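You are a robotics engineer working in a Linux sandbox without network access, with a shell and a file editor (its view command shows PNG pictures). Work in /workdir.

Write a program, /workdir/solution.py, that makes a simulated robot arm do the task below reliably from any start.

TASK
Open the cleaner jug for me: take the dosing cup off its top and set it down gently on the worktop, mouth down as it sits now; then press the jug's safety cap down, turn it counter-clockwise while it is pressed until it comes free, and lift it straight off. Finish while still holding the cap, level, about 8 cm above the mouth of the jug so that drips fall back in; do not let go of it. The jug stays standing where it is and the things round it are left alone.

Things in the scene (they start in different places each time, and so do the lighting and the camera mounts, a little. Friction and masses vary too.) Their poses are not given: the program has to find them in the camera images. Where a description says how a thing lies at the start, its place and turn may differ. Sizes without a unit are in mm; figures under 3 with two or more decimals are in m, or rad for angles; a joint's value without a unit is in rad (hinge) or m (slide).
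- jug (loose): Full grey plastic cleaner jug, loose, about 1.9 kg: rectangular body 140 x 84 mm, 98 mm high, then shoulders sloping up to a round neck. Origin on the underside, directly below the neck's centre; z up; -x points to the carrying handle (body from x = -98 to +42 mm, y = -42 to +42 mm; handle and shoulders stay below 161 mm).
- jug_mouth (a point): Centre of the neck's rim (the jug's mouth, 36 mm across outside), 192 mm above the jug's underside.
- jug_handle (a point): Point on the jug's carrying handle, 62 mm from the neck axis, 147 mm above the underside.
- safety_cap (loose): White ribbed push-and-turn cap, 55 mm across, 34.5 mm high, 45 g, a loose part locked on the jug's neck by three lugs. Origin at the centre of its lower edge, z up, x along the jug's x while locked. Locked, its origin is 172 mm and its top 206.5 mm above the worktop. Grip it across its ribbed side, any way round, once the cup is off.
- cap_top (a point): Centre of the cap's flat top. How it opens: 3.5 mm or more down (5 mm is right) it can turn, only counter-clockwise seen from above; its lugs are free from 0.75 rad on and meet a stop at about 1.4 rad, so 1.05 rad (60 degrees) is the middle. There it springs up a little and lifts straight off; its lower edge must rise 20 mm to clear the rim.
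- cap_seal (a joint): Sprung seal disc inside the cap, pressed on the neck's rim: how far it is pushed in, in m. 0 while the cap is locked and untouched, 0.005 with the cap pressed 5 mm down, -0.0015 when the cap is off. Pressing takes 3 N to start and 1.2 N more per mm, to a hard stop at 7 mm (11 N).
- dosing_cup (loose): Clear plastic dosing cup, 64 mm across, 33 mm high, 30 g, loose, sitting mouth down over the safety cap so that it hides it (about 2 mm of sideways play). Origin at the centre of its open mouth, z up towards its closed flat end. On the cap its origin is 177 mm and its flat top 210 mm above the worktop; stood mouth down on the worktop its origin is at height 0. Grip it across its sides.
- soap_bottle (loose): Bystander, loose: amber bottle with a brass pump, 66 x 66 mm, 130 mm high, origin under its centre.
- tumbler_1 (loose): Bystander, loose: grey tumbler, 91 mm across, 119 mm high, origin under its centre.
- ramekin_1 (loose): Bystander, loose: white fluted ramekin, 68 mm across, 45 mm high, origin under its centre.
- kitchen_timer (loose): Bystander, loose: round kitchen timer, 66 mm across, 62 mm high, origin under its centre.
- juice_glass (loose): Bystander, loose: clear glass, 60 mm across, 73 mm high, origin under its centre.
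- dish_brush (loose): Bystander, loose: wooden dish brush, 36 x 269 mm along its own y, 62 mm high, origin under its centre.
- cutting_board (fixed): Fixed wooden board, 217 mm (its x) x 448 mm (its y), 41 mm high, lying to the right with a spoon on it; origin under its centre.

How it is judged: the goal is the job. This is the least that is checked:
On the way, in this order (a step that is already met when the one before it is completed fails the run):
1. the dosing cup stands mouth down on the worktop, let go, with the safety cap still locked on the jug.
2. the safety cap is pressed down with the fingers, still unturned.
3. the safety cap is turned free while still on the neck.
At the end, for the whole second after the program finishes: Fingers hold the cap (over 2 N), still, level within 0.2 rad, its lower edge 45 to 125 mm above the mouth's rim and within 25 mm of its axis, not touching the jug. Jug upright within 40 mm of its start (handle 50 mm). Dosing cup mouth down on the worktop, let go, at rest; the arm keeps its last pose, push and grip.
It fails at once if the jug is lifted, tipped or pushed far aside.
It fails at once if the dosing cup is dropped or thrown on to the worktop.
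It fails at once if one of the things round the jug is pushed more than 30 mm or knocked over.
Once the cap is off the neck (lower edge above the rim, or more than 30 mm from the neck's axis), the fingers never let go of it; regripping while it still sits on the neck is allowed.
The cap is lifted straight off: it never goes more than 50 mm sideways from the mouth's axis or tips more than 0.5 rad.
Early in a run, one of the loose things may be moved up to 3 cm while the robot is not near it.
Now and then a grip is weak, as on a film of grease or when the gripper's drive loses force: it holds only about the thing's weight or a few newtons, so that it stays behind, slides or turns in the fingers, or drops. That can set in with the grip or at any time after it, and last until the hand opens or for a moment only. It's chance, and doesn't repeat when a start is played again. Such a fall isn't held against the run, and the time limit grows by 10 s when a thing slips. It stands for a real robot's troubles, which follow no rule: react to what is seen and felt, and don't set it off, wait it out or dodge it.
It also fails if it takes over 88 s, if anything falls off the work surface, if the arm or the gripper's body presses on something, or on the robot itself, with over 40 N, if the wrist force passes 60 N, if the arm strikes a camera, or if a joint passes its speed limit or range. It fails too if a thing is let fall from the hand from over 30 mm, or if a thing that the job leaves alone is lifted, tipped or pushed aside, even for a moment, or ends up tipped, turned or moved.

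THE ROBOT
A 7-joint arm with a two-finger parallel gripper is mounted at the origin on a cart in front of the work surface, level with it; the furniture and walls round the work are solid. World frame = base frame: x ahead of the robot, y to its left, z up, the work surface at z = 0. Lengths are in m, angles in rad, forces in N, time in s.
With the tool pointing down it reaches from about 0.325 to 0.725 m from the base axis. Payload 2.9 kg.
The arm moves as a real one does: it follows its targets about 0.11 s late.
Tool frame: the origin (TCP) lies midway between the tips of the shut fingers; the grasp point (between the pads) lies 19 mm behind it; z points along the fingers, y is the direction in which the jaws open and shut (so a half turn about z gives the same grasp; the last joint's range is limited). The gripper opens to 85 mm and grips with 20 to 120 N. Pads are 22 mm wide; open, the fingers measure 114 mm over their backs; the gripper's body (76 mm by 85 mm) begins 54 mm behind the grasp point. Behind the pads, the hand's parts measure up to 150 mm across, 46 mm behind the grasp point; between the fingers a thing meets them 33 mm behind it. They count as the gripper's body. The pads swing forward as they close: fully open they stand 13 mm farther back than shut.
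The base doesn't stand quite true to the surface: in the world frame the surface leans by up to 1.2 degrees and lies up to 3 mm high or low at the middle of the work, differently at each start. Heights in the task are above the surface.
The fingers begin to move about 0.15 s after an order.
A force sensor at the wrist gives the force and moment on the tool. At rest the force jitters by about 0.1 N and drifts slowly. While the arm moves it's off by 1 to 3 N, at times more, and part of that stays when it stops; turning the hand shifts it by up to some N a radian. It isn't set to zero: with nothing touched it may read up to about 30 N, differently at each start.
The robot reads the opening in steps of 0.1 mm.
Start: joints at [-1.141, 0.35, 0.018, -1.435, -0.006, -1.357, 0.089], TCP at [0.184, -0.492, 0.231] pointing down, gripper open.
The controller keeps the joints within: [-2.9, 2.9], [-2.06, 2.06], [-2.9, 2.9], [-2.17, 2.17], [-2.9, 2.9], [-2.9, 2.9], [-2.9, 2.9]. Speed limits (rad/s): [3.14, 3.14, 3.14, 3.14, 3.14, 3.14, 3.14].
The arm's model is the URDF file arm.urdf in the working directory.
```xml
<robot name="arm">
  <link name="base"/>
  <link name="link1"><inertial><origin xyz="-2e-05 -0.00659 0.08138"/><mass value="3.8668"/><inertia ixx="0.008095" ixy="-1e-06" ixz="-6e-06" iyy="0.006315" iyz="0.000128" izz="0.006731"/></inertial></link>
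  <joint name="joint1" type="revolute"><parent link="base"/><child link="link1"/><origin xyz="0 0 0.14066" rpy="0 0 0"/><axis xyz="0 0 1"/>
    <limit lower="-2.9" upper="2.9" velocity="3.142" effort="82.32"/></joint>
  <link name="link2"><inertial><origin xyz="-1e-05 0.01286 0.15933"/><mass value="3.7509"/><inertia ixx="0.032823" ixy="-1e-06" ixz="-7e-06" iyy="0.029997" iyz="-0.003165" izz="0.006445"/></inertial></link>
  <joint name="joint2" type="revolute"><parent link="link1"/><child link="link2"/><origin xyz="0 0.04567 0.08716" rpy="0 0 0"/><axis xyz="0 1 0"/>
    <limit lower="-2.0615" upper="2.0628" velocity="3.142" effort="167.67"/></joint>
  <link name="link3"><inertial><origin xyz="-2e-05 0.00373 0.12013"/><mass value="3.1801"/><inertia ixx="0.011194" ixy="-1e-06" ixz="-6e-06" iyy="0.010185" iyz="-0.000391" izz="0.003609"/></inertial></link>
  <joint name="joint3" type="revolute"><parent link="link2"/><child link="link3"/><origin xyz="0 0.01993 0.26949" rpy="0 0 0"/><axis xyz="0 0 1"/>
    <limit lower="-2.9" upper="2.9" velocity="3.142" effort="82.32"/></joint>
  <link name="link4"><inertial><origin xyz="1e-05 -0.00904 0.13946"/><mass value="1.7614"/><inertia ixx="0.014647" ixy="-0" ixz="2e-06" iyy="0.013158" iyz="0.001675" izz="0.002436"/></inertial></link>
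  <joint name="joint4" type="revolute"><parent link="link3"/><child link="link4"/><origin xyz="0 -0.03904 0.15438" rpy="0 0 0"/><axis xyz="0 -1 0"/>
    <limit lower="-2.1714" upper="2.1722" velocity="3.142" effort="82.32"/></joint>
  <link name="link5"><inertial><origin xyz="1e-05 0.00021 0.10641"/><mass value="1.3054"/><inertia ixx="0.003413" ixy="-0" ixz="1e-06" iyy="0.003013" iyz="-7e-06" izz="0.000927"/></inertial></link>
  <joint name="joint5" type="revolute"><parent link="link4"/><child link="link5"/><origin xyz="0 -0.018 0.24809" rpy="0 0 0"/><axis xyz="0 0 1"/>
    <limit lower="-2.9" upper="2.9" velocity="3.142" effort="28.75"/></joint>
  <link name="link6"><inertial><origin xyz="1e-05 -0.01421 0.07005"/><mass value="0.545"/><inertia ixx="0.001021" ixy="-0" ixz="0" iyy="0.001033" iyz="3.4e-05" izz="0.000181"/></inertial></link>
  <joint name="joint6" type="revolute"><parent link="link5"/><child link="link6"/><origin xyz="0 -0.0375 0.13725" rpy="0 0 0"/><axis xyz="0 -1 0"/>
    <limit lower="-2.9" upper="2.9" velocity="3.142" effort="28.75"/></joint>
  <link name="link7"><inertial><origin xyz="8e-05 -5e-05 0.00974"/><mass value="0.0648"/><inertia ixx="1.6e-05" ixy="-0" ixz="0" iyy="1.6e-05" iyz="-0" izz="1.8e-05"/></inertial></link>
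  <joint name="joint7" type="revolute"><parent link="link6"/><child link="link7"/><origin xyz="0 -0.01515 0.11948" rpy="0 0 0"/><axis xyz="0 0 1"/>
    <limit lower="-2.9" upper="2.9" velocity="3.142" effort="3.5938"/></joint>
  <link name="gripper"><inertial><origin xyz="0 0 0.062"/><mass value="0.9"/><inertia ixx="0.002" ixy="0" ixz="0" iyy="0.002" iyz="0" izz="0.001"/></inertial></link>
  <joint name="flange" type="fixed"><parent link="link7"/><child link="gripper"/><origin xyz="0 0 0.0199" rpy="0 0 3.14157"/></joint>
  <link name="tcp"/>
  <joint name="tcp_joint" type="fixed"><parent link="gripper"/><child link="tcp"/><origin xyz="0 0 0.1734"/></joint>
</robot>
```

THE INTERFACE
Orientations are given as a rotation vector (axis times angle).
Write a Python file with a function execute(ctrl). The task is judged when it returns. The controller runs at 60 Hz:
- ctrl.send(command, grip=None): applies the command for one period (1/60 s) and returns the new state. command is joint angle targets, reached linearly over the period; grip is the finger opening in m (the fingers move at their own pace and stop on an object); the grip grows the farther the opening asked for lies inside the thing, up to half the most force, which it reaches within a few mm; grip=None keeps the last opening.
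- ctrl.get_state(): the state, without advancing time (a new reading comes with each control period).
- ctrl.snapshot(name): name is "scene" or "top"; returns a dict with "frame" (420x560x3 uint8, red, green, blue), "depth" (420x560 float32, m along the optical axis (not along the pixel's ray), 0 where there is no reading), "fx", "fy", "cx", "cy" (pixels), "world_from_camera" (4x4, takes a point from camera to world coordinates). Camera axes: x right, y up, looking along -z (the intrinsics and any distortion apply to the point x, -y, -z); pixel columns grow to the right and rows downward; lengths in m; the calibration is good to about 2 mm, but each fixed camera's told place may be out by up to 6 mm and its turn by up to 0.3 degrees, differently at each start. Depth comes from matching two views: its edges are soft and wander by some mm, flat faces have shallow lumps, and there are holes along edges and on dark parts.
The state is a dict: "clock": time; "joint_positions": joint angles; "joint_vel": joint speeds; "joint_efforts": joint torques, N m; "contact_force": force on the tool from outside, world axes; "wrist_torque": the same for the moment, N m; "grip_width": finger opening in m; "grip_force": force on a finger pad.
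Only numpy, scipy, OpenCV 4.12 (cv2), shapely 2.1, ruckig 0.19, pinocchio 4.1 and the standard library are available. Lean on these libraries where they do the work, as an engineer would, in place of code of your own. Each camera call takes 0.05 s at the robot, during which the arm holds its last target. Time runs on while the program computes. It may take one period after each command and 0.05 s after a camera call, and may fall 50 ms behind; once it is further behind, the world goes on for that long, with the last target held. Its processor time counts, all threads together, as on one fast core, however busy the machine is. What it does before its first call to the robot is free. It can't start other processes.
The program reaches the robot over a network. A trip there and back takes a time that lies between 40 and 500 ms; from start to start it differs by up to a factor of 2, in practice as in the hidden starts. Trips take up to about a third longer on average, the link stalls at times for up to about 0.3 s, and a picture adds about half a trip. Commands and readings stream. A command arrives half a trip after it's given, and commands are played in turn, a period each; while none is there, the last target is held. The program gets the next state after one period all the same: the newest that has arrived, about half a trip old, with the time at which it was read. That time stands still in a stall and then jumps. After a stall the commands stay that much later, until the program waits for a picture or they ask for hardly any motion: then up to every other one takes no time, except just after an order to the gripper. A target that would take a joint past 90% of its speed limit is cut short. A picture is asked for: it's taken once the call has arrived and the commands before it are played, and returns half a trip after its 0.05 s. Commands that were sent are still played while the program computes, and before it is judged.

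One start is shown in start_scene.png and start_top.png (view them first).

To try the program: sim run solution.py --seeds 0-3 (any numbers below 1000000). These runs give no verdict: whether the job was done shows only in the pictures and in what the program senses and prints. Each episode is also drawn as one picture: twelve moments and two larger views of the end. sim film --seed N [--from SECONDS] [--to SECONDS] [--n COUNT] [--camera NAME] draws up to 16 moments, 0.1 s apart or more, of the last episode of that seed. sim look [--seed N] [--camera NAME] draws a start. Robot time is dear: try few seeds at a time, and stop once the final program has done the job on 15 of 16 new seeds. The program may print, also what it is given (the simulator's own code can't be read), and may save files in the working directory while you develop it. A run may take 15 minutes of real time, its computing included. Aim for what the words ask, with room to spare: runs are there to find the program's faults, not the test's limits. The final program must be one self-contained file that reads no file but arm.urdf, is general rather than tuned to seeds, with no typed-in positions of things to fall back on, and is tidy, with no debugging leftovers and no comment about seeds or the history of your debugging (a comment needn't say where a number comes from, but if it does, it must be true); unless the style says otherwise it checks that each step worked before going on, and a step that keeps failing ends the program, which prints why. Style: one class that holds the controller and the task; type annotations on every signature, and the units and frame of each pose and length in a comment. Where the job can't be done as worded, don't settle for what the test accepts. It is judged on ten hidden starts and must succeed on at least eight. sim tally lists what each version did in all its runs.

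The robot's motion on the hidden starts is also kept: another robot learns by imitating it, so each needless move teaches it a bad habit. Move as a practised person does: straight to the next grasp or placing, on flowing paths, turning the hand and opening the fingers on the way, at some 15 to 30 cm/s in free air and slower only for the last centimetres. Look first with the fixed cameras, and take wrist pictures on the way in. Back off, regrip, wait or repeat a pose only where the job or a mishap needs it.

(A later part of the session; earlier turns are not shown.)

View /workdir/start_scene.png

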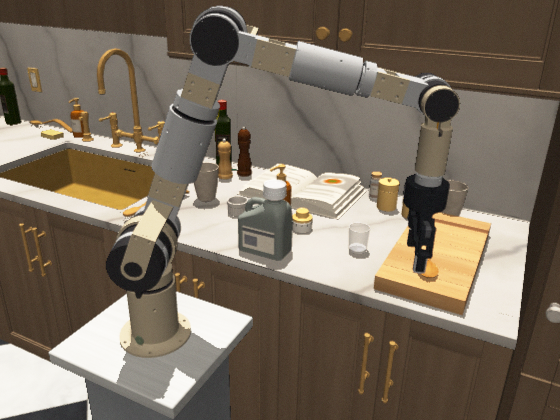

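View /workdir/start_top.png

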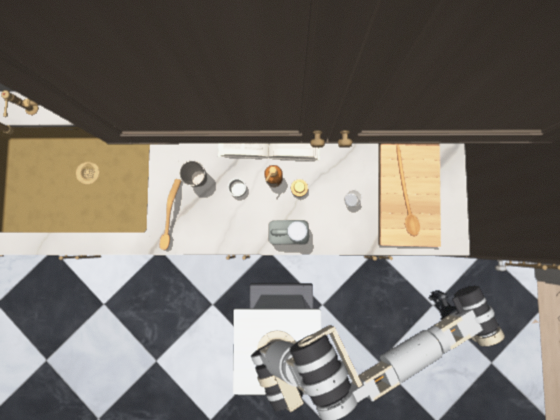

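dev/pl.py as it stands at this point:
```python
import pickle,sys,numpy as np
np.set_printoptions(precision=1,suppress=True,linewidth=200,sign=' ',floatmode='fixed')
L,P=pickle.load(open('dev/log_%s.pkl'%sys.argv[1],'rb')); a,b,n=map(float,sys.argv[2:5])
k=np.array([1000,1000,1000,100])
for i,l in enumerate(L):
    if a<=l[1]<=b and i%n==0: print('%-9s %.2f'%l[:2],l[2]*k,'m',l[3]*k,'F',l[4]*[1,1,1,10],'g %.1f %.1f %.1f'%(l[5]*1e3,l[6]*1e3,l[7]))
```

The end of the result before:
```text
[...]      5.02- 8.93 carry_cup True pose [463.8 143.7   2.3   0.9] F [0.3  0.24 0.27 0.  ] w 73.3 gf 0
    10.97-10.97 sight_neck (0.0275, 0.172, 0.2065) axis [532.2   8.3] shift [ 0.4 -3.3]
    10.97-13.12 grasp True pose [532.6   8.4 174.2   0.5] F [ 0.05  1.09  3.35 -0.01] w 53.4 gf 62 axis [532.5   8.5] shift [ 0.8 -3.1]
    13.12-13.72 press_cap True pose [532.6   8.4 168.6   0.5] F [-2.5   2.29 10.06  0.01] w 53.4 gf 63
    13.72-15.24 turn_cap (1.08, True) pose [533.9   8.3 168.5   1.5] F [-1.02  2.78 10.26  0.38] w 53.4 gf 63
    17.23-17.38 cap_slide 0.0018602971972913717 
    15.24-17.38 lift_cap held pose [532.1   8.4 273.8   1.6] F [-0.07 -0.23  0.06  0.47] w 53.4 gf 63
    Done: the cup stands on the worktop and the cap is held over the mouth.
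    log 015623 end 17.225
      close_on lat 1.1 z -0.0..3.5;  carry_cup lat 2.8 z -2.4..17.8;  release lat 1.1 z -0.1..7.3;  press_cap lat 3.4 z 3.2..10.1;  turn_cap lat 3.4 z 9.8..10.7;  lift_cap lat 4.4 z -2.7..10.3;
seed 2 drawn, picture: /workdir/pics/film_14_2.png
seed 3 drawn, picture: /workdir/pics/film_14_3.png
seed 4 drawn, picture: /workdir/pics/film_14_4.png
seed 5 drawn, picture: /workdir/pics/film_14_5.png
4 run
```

```bash
cd /workdir; python3 dev/pl.py 022693 8.2 9.3 3;echo; python3 dev/pl.py 015623 13.4 17 6; echo;  python3 dev/pl.py 019911 8.2 9.1 3; echo;  python3 dev/pl.py 019911 12.6 15.3 5; python3 - <<'E'
import pickle,numpy as np
np.set_printoptions(precision=2,suppress=True)
L,P=pickle.load(open('dev/log_015623.pkl','rb'))
for p in P: print(p[0],p[3]['clock'],p[3]['contact_force'],p[3]['wrist_torque'])
E
```

View /workdir/pics/film_14_4.png

```text
carry_cup 8.22 [ 464.0   52.0   12.8   44.5] m [ 464.7   49.6   19.3   43.9] F [ 0.1  0.1  0.4 -0.0] g 57.0 63.3 23.1
carry_cup 8.27 [ 464.0   52.0   11.2   44.5] m [ 464.6   49.8   17.6   44.0] F [ 0.1  0.5  0.6  0.0] g 57.0 63.3 23.1
carry_cup 8.32 [ 464.0   52.0    9.6   44.5] m [ 464.5   50.1   15.8   44.1] F [ 0.2  0.4  0.9  0.0] g 57.0 63.3 23.1
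carry_cup 8.37 [ 464.0   52.0    8.0   44.5] m [ 464.3   50.5   14.1   44.1] F [ 0.5  0.2  0.7  0.0] g 57.0 63.3 23.1
carry_cup 8.42 [ 464.0   52.0    6.4   44.5] m [ 464.3   50.8   12.5   44.2] F [ 0.2  0.0  0.8  0.0] g 57.0 63.3 23.1
carry_cup 8.47 [ 464.0   52.0    4.8   44.5] m [ 464.2   51.0   10.8   44.3] F [ 0.5  0.2  0.7  0.0] g 57.0 63.3 23.1
carry_cup 8.52 [ 464.0   52.0    3.5   44.5] m [ 464.1   51.2    9.2   44.4] F [ 0.6  0.3  0.7 -0.0] g 57.0 63.3 23.1
carry_cup 8.57 [ 464.0   52.0    2.9   44.5] m [ 464.1   51.3    7.5   44.4] F [ 0.6  0.4  0.4  0.0] g 57.0 63.3 23.1
carry_cup 8.62 [ 464.0   52.0    2.3   44.5] m [ 464.1   51.4    5.9   44.4] F [ 0.5  0.5  0.6  0.0] g 57.0 63.3 23.1
carry_cup 8.67 [ 464.0   52.0    1.7   44.5] m [ 464.0   51.5    4.5   44.4] F [ 0.4  0.6  0.5  0.0] g 57.0 63.3 23.1
carry_cup 8.72 [ 464.0   52.0    1.1   44.5] m [ 463.9   51.5    3.5   44.4] F [ 0.4  0.5  0.4  0.0] g 57.0 63.3 23.1
carry_cup 8.77 [ 464.0   52.0    0.5   44.5] m [ 464.0   51.6    2.8   44.5] F [ 0.3  0.6  0.4  0.0] g 57.0 63.3 23.1
carry_cup 8.82 [464.0  52.0  -0.1  44.5] m [ 464.0   51.6    2.1   44.5] F [ 0.3  0.6  0.6  0.1] g 57.0 63.3 23.2
carry_cup 8.87 [464.0  52.0  -0.7  44.5] m [ 464.1   51.6    1.7   44.4] F [-0.1  0.7  3.0 -0.1] g 57.0 63.3 23.6
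carry_cup 8.92 [464.0  52.0  -0.9  44.5] m [ 464.2   51.7    1.2   44.4] F [-0.2  0.3  3.3 -0.1] g 85.0 63.3 24.1
carry_cup 8.97 [464.0  52.0  -0.3  44.5] m [ 464.2   51.7    0.6   44.5] F [ 0.2  0.3  3.4 -0.0] g 85.0 63.3 24.6
carry_cup 9.02 [ 464.0   52.0    0.8   44.5] m [ 464.9   51.8    0.7   44.6] F [ 0.1  0.7 14.9 -0.2] g 85.0 62.6 64.5
carry_cup 9.07 [ 464.0   52.0    1.5   44.5] m [ 464.9   51.8    0.7   44.6] F [-0.2  0.7 14.3 -0.5] g 85.0 62.6 64.7
carry_cup 9.12 [ 464.0   52.0    1.6   44.5] m [ 464.9   51.8    0.7   44.6] F [-0.2  0.7 14.2 -0.5] g 85.0 62.6 64.8
release   9.17 [ 464.0   52.0    1.6   44.5] m [464.8  52.0  -0.2  44.7] F [ 0.8  0.4 -0.0  0.0] g 85.0 68.5 0.0
release   9.22 [ 464.0   52.0    1.6   44.5] m [ 464.6   51.9    0.3   44.7] F [ 0.4  0.3  1.5  0.0] g 85.0 75.3 0.0
hover     9.27 [ 464.0   52.0    1.7   44.5] m [464.1  51.9  -0.0  44.7] F [ 0.2  0.6  0.1  0.0] g 85.0 81.8 0.0

press_cap 13.49 [ 532.5    8.5  167.2   48.5] m [ 532.6    8.4  170.5   48.5] F [-1.2  2.1  7.6  0.0] g 48.0 53.4 62.5
press_cap 13.59 [ 532.5    8.5  167.2   48.5] m [ 532.6    8.4  168.9   48.4] F [-2.3  2.3  9.6  0.0] g 48.0 53.4 62.8
press_cap 13.69 [ 532.4    8.6  167.2   48.5] m [ 532.6    8.4  168.6   48.4] F [-2.5  2.2 10.0  0.1] g 48.0 53.4 62.8
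turn_cap  13.79 [ 532.4    8.6  167.2   48.7] m [ 532.6    8.4  168.5   48.4] F [-2.4  2.2 10.2  0.1] g 48.0 53.4 62.8
turn_cap  13.89 [ 532.3    8.7  167.2   51.5] m [ 532.6    8.4  168.5   48.4] F [-2.3  2.3 10.2  0.1] g 48.0 53.4 62.8
turn_cap  13.99 [ 532.3    8.8  167.2   58.7] m [ 532.6    8.3  168.4   49.4] F [-2.1  2.3 10.3 -0.7] g 48.0 53.4 62.9
turn_cap  14.09 [ 532.2    8.8  167.2   67.6] m [ 532.8    8.2  168.4   53.9] F [-2.0  1.9 10.1 -0.6] g 48.0 53.4 62.9
turn_cap  14.19 [ 532.2    8.9  167.2   76.6] m [ 533.0    8.0  168.5   61.5] F [-1.5  2.2 10.5 -0.3] g 48.0 53.4 62.9
turn_cap  14.29 [ 532.2    8.9  167.2   85.6] m [ 533.2    7.8  168.5   70.2] F [-0.3  1.3  9.8  0.1] g 48.0 53.4 62.9
turn_cap  14.39 [ 532.2    8.9  167.2   94.6] m [ 533.3    7.7  168.5   79.2] F [-0.1  0.6  9.9  0.5] g 48.0 53.4 62.9
turn_cap  14.49 [ 532.2    8.9  167.2  103.6] m [ 533.4    7.8  168.5   88.2] F [-0.1  1.0 10.1  0.8] g 48.0 53.4 62.9
turn_cap  14.59 [ 532.2    8.9  167.2  112.6] m [ 533.4    7.9  168.5   97.2] F [  0.1   1.2  10.5   1.2] g 48.0 53.4 62.9
turn_cap  14.69 [ 532.2    8.9  167.2  121.6] m [ 533.5    7.9  168.5  106.2] F [-0.1  1.3 10.5  1.7] g 48.0 53.4 62.9
turn_cap  14.79 [ 532.2    8.9  167.2  130.6] m [ 533.6    7.9  168.5  115.2] F [-0.1  1.3 10.1  2.1] g 48.0 53.4 62.8
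turn_cap  14.89 [ 532.2    8.9  167.2  139.6] m [ 533.7    8.1  168.5  124.2] F [-0.4  1.8 10.1  2.4] g 48.0 53.4 62.8
turn_cap  14.99 [ 532.2    8.9  167.2  148.4] m [ 533.7    8.1  168.5  133.2] F [  0.1   2.7  10.4   2.9] g 48.0 53.4 62.9
turn_cap  15.09 [ 532.2    8.9  167.2  154.7] m [ 533.8    8.1  168.5  142.1] F [-0.3  2.9 10.2  3.4] g 48.0 53.4 62.9
turn_cap  15.19 [ 532.1    9.0  167.2  156.5] m [ 533.8    8.2  168.5  149.9] F [-0.8  2.6 10.4  3.6] g 48.0 53.4 62.9
lift_cap  15.29 [ 532.1    9.0  167.3  156.5] m [ 533.9    8.3  168.5  154.3] F [-0.8  2.9 10.0  3.8] g 48.0 53.4 62.9
lift_cap  15.39 [ 532.1    9.1  169.8  156.5] m [ 533.9    8.3  168.5  155.7] F [-0.3  3.2 10.0  3.8] g 48.0 53.4 62.9
lift_cap  15.49 [ 532.1    9.2  172.7  156.5] m [ 533.9    8.3  168.5  156.0] F [-0.5  3.2 10.2  3.9] g 48.0 53.4 62.9
lift_cap  15.59 [ 532.1    9.3  174.1  156.5] m [ 533.8    8.3  168.6  156.0] F [ 1.1  3.2  9.5  3.8] g 48.0 53.4 62.8
lift_cap  15.69 [ 532.2    9.4  175.3  156.5] m [ 533.7    8.3  169.4  156.0] F [ 2.8  2.9  8.4  3.8] g 48.0 53.4 62.8
lift_cap  15.79 [ 532.3    9.5  176.5  156.5] m [ 533.7    8.3  170.1  156.0] F [ 3.0  3.1  7.4  3.8] g 48.0 53.4 62.7
lift_cap  15.89 [ 532.4    9.6  177.7  156.5] m [ 533.6    8.3  170.7  156.0] F [ 3.2  2.9  6.8  4.0] g 48.0 53.4 62.6
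lift_cap  15.99 [ 532.5    9.7  178.9  156.5] m [ 533.6    8.3  171.4  156.0] F [ 3.0  2.9  6.0  3.9] g 48.0 53.4 62.5
lift_cap  16.09 [ 532.6    9.8  180.1  156.5] m [ 532.9    8.0  172.2  156.0] F [ 1.7  1.8  5.8  4.5] g 48.0 53.4 62.4
lift_cap  16.19 [ 532.6    9.8  181.3  156.5] m [ 532.9    8.0  173.1  156.0] F [ 1.9  1.2  4.5  4.5] g 48.0 53.4 62.4
lift_cap  16.29 [ 532.6    9.8  182.5  156.5] m [ 532.4    7.9  174.4  156.1] F [ 2.4  0.9  2.8  4.5] g 48.0 53.4 62.3
lift_cap  16.39 [ 532.6    9.8  187.5  156.5] m [ 531.8    8.3  176.8  156.2] F [ 1.9  1.4 -0.3  4.6] g 48.0 53.4 63.0
lift_cap  16.49 [ 532.6    9.6  200.1  156.5] m [ 531.7    8.4  180.4  156.3] F [ 2.6  0.8 -1.7  4.7] g 48.0 53.4 63.0
lift_cap  16.59 [ 532.6    9.3  215.0  156.5] m [ 531.8    8.4  189.8  156.4] F [ 1.9  0.2 -2.7  4.6] g 48.0 53.4 63.0
lift_cap  16.69 [ 532.6    9.1  230.0  156.5] m [ 531.1    8.5  204.2  156.4] F [-0.7 -0.5 -0.3  4.8] g 48.0 53.4 63.1
lift_cap  16.79 [ 532.6    8.9  245.0  156.5] m [ 531.3    8.6  219.3  156.5] F [-1.4 -0.2  0.2  4.9] g 48.0 53.4 63.0
lift_cap  16.89 [ 532.6    8.7  259.8  156.5] m [ 531.3    8.7  234.3  156.6] F [-0.5 -0.4 -0.5  4.7] g 48.0 53.4 63.0
lift_cap  16.99 [ 532.5    8.5  270.8  156.5] m [ 531.4    8.9  249.3  156.6] F [ 0.2  0.0  0.6  4.8] g 48.0 53.4 63.0

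carry_cup 8.20 [ 456.0 -236.0    5.4  200.4] m [ 456.0 -236.1   12.5  200.3] F [ 0.2  0.2  0.5 -0.1] g 57.0 62.5 65.5
carry_cup 8.25 [ 456.0 -236.0    4.0  200.4] m [ 456.0 -236.1   10.9  200.3] F [ 0.1  0.5  0.4  0.0] g 57.0 62.5 65.5
carry_cup 8.30 [ 456.0 -236.0    3.2  200.4] m [ 456.0 -236.1    9.2  200.3] F [-0.1  0.6  0.3 -0.0] g 57.0 62.5 65.5
carry_cup 8.35 [ 456.0 -236.0    2.6  200.4] m [ 455.9 -236.1    7.6  200.3] F [ 0.2  0.6  0.4 -0.0] g 57.0 62.5 65.5
carry_cup 8.40 [ 456.0 -236.0    2.0  200.4] m [ 455.9 -236.1    6.0  200.3] F [ 0.3  0.5  0.4 -0.0] g 57.0 62.5 65.5
carry_cup 8.45 [ 456.0 -236.0    1.4  200.4] m [ 455.8 -236.0    4.6  200.3] F [ 0.5  0.2  0.1  0.0] g 57.0 62.5 65.6
carry_cup 8.50 [ 456.0 -236.0    0.8  200.4] m [ 455.8 -236.0    3.5  200.3] F [ 0.6  0.2  0.2 -0.0] g 57.0 62.5 65.5
carry_cup 8.55 [ 456.0 -236.0    0.2  200.4] m [ 455.9 -236.0    2.8  200.3] F [ 0.4  0.5  0.3 -0.0] g 57.0 62.5 65.6
carry_cup 8.60 [ 456.0 -236.0   -0.2  200.4] m [ 456.0 -236.1    2.6  200.3] F [ 0.0  0.2  6.5 -0.0] g 85.0 62.5 66.3
carry_cup 8.65 [ 456.0 -236.0    0.1  200.4] m [ 456.0 -236.1    2.6  200.3] F [-1.6  1.2 10.7  0.1] g 85.0 62.5 66.7
carry_cup 8.70 [ 456.0 -236.0    1.2  200.4] m [ 456.0 -236.1    2.5  200.3] F [-2.7  2.1 15.6  0.1] g 85.0 62.5 67.3
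carry_cup 8.75 [ 456.0 -236.0    2.3  200.4] m [ 456.0 -236.1    2.5  200.3] F [-3.8  3.0 19.6  0.1] g 85.0 62.5 67.8
carry_cup 8.80 [ 456.0 -236.0    2.6  200.4] m [ 456.0 -236.1    2.5  200.3] F [-4.3  3.3 21.3  0.1] g 85.0 62.5 67.8
release   8.85 [ 456.0 -236.0    2.6  200.4] m [ 456.0 -236.1    2.5  200.3] F [-4.2  3.3 21.3  0.2] g 85.0 62.5 67.8
release   8.90 [ 456.0 -236.0    2.6  200.4] m [ 457.0 -236.2    1.2  200.3] F [ 0.5  0.1  0.7  0.0] g 85.0 68.2 0.0
release   8.95 [ 456.0 -236.0    2.6  200.4] m [ 457.0 -236.1    1.8  200.3] F [ 0.1  0.5  0.8 -0.0] g 85.0 75.2 0.0
hover     9.00 [ 456.0 -236.0    2.8  200.4] m [ 456.7 -236.1    1.2  200.3] F [ 0.3  0.5 -0.0 -0.0] g 85.0 81.7 0.0
hover     9.05 [ 456.0 -236.0    3.8  200.4] m [ 456.4 -236.0    1.7  200.3] F [-0.0  0.2  1.2 -0.0] g 85.0 84.8 0.0
hover     9.10 [ 456.0 -236.0    6.6  200.4] m [ 455.9 -235.7    1.3  200.3] F [ 0.4  0.5  0.0 -0.0] g 85.0 84.9 0.0

close_on  12.62 [521.1 -93.3 174.0  43.3] m [521.4 -92.9 174.2  43.3] F [-0.1  0.0  0.4  0.0] g 70.1 73.0 0.0
close_on  12.71 [521.1 -93.3 174.0  43.3] m [521.4 -92.9 174.1  43.3] F [-0.1  0.1  0.5  0.0] g 68.2 73.0 0.0
close_on  12.79 [521.1 -93.3 174.0  43.3] m [521.4 -92.9 174.1  43.3] F [-0.1  0.1  0.4  0.0] g 66.4 72.5 0.0
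close_on  12.88 [521.1 -93.3 174.0  43.3] m [521.3 -92.9 174.1  43.3] F [-0.1  0.1  0.4  0.1] g 64.6 70.6 0.0
close_on  12.96 [521.1 -93.3 174.0  43.3] m [521.3 -93.0 174.0  43.3] F [-0.0  0.1  0.4  0.1] g 62.7 68.8 0.0
close_on  13.04 [521.1 -93.3 174.0  43.3] m [521.2 -93.3 174.1  43.3] F [-0.1  0.1  0.4  0.1] g 60.9 66.9 0.0
close_on  13.12 [521.1 -93.3 174.0  43.3] m [521.2 -93.3 174.1  43.3] F [-0.0  0.2  0.4  0.0] g 59.1 65.1 0.0
close_on  13.21 [521.1 -93.3 174.0  43.3] m [520.8 -93.3 174.1  43.4] F [-0.1 -0.3  0.5  0.1] g 57.2 63.3 0.1
close_on  13.29 [521.1 -93.3 174.0  43.3] m [519.9 -93.3 174.1  43.8] F [-1.5  0.2  1.3  0.1] g 55.4 61.4 0.8
close_on  13.38 [520.5 -93.6 174.0  43.3] m [519.8 -94.0 174.2  43.1] F [-2.1 -0.4  2.3 -0.0] g 55.4 59.6 1.0
close_on  13.46 [518.3 -94.6 174.0  43.3] m [519.5 -94.6 174.2  43.0] F [-3.3 -0.2  3.1 -0.2] g 55.4 57.9 1.8
close_on  13.54 [517.2 -95.1 174.0  43.3] m [518.9 -95.2 173.8  42.9] F [-4.7  0.3  4.6 -0.4] g 55.4 56.0 2.0
close_on  13.62 [517.2 -95.1 174.0  43.3] m [518.3 -95.7 172.3  43.0] F [-0.2 -0.5  0.6  0.0] g 48.0 55.4 0.0
close_on  13.71 [517.2 -95.1 174.0  43.3] m [518.1 -95.0 170.8  43.3] F [ 0.2 -0.1  0.3 -0.0] g 48.0 55.4 0.0
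close_on  13.79 [517.2 -95.1 174.0  43.3] m [517.7 -93.7 170.9  43.7] F [-0.1 -0.4  0.1  0.1] g 48.0 55.4 0.5
close_on  13.88 [517.2 -95.1 174.0  43.3] m [517.1 -93.2 171.9  44.2] F [ 0.3  0.9  0.4  0.0] g 48.0 53.4 63.1
close_on  13.96 [517.2 -95.1 174.0  43.3] m [517.1 -93.3 172.0  44.2] F [ 0.8  1.9 -2.5  0.1] g 48.0 53.3 63.5
press_cap 14.04 [517.3 -95.1 173.7  43.3] m [516.9 -93.5 172.0  44.2] F [ 0.7  2.5 -4.5  0.1] g 48.0 53.3 63.7
press_cap 14.12 [517.4 -95.0 171.4  43.3] m [516.7 -93.8 172.1  44.1] F [ 0.8  2.9 -6.0  0.3] g 48.0 53.3 64.0
press_cap 14.21 [517.6 -94.9 168.7  43.3] m [516.6 -94.2 172.1  43.8] F [ 0.6  3.0 -6.5  0.1] g 48.0 53.3 64.1
press_cap 14.29 [517.7 -94.7 166.1  43.3] m [516.6 -94.3 172.1  43.6] F [ 0.4  3.6 -3.0  0.2] g 48.0 53.3 64.4
press_cap 14.38 [517.8 -94.6 165.0  43.3] m [517.0 -94.6 171.8  42.3] F [-0.8  3.4  2.8  0.1] g 48.0 53.3 65.1
press_cap 14.46 [517.8 -94.5 165.0  43.3] m [517.0 -94.7 170.5  42.4] F [-2.8  4.0  5.3 -0.2] g 48.0 53.3 65.3
press_cap 14.54 [517.6 -94.3 165.0  43.3] m [517.1 -94.7 169.5  42.5] F [-3.9  4.3  6.2 -0.2] g 48.0 53.3 65.3
press_cap 14.62 [517.5 -94.2 165.0  43.3] m [517.1 -94.7 169.2  42.5] F [-3.9  4.6  6.9 -0.1] g 48.0 53.3 65.4
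press_cap 14.71 [517.3 -94.0 164.8  43.3] m [517.1 -94.7 169.1  42.5] F [-3.7  4.6  7.1 -0.1] g 48.0 53.3 65.4
press_cap 14.79 [517.2 -93.8 163.2  43.3] m [517.1 -94.7 169.0  42.5] F [-3.6  4.5  7.3 -0.1] g 48.0 53.3 65.4
press_cap 14.88 [517.1 -93.6 162.2  43.3] m [517.1 -94.7 168.8  42.5] F [-3.3  4.5  7.4 -0.1] g 48.0 53.3 65.4
press_cap 14.96 [517.0 -93.5 162.2  43.3] m [517.1 -94.7 168.2  42.5] F [-3.4  4.4  8.1 -0.1] g 48.0 53.3 65.4
press_cap 15.04 [516.8 -93.3 162.2  43.3] m [517.1 -94.7 167.5  42.5] F [-3.1  4.5  9.0 -0.1] g 48.0 53.3 65.6
press_cap 15.12 [516.7 -93.1 162.2  43.3] m [517.1 -94.7 167.1  42.5] F [-3.1  4.8  9.5 -0.1] g 48.0 53.3 65.6
turn_cap  15.21 [516.6 -93.0 162.2  43.4] m [517.1 -94.7 167.0  42.4] F [-2.8  4.8  9.7 -0.0] g 48.0 53.3 65.7
turn_cap  15.29 [516.5 -92.8 162.2  44.8] m [517.1 -94.7 166.9  42.4] F [-2.6  4.7  9.9  0.0] g 48.0 53.3 65.7
survey 0.1167 [  2.27 -10.54  -1.79] [-0.72 -0.08 -0.3 ]
survey 0.2583 [  2.09 -10.81  -0.98] [-0.73 -0.08 -0.31]
 3.2167 [  1.76 -11.72  -1.32] [-0.77 -0.17  0.39]
carry_cup 5.1667 [  1.11 -11.34   1.78] [-0.69 -0.05  0.38]
 10.975 [  2.5  -11.22  -1.06] [-0.78 -0.1  -0.28]
cap_slide 17.375 [  1.62 -11.22  -1.76] [-0.76 -0.15  0.2 ]
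```

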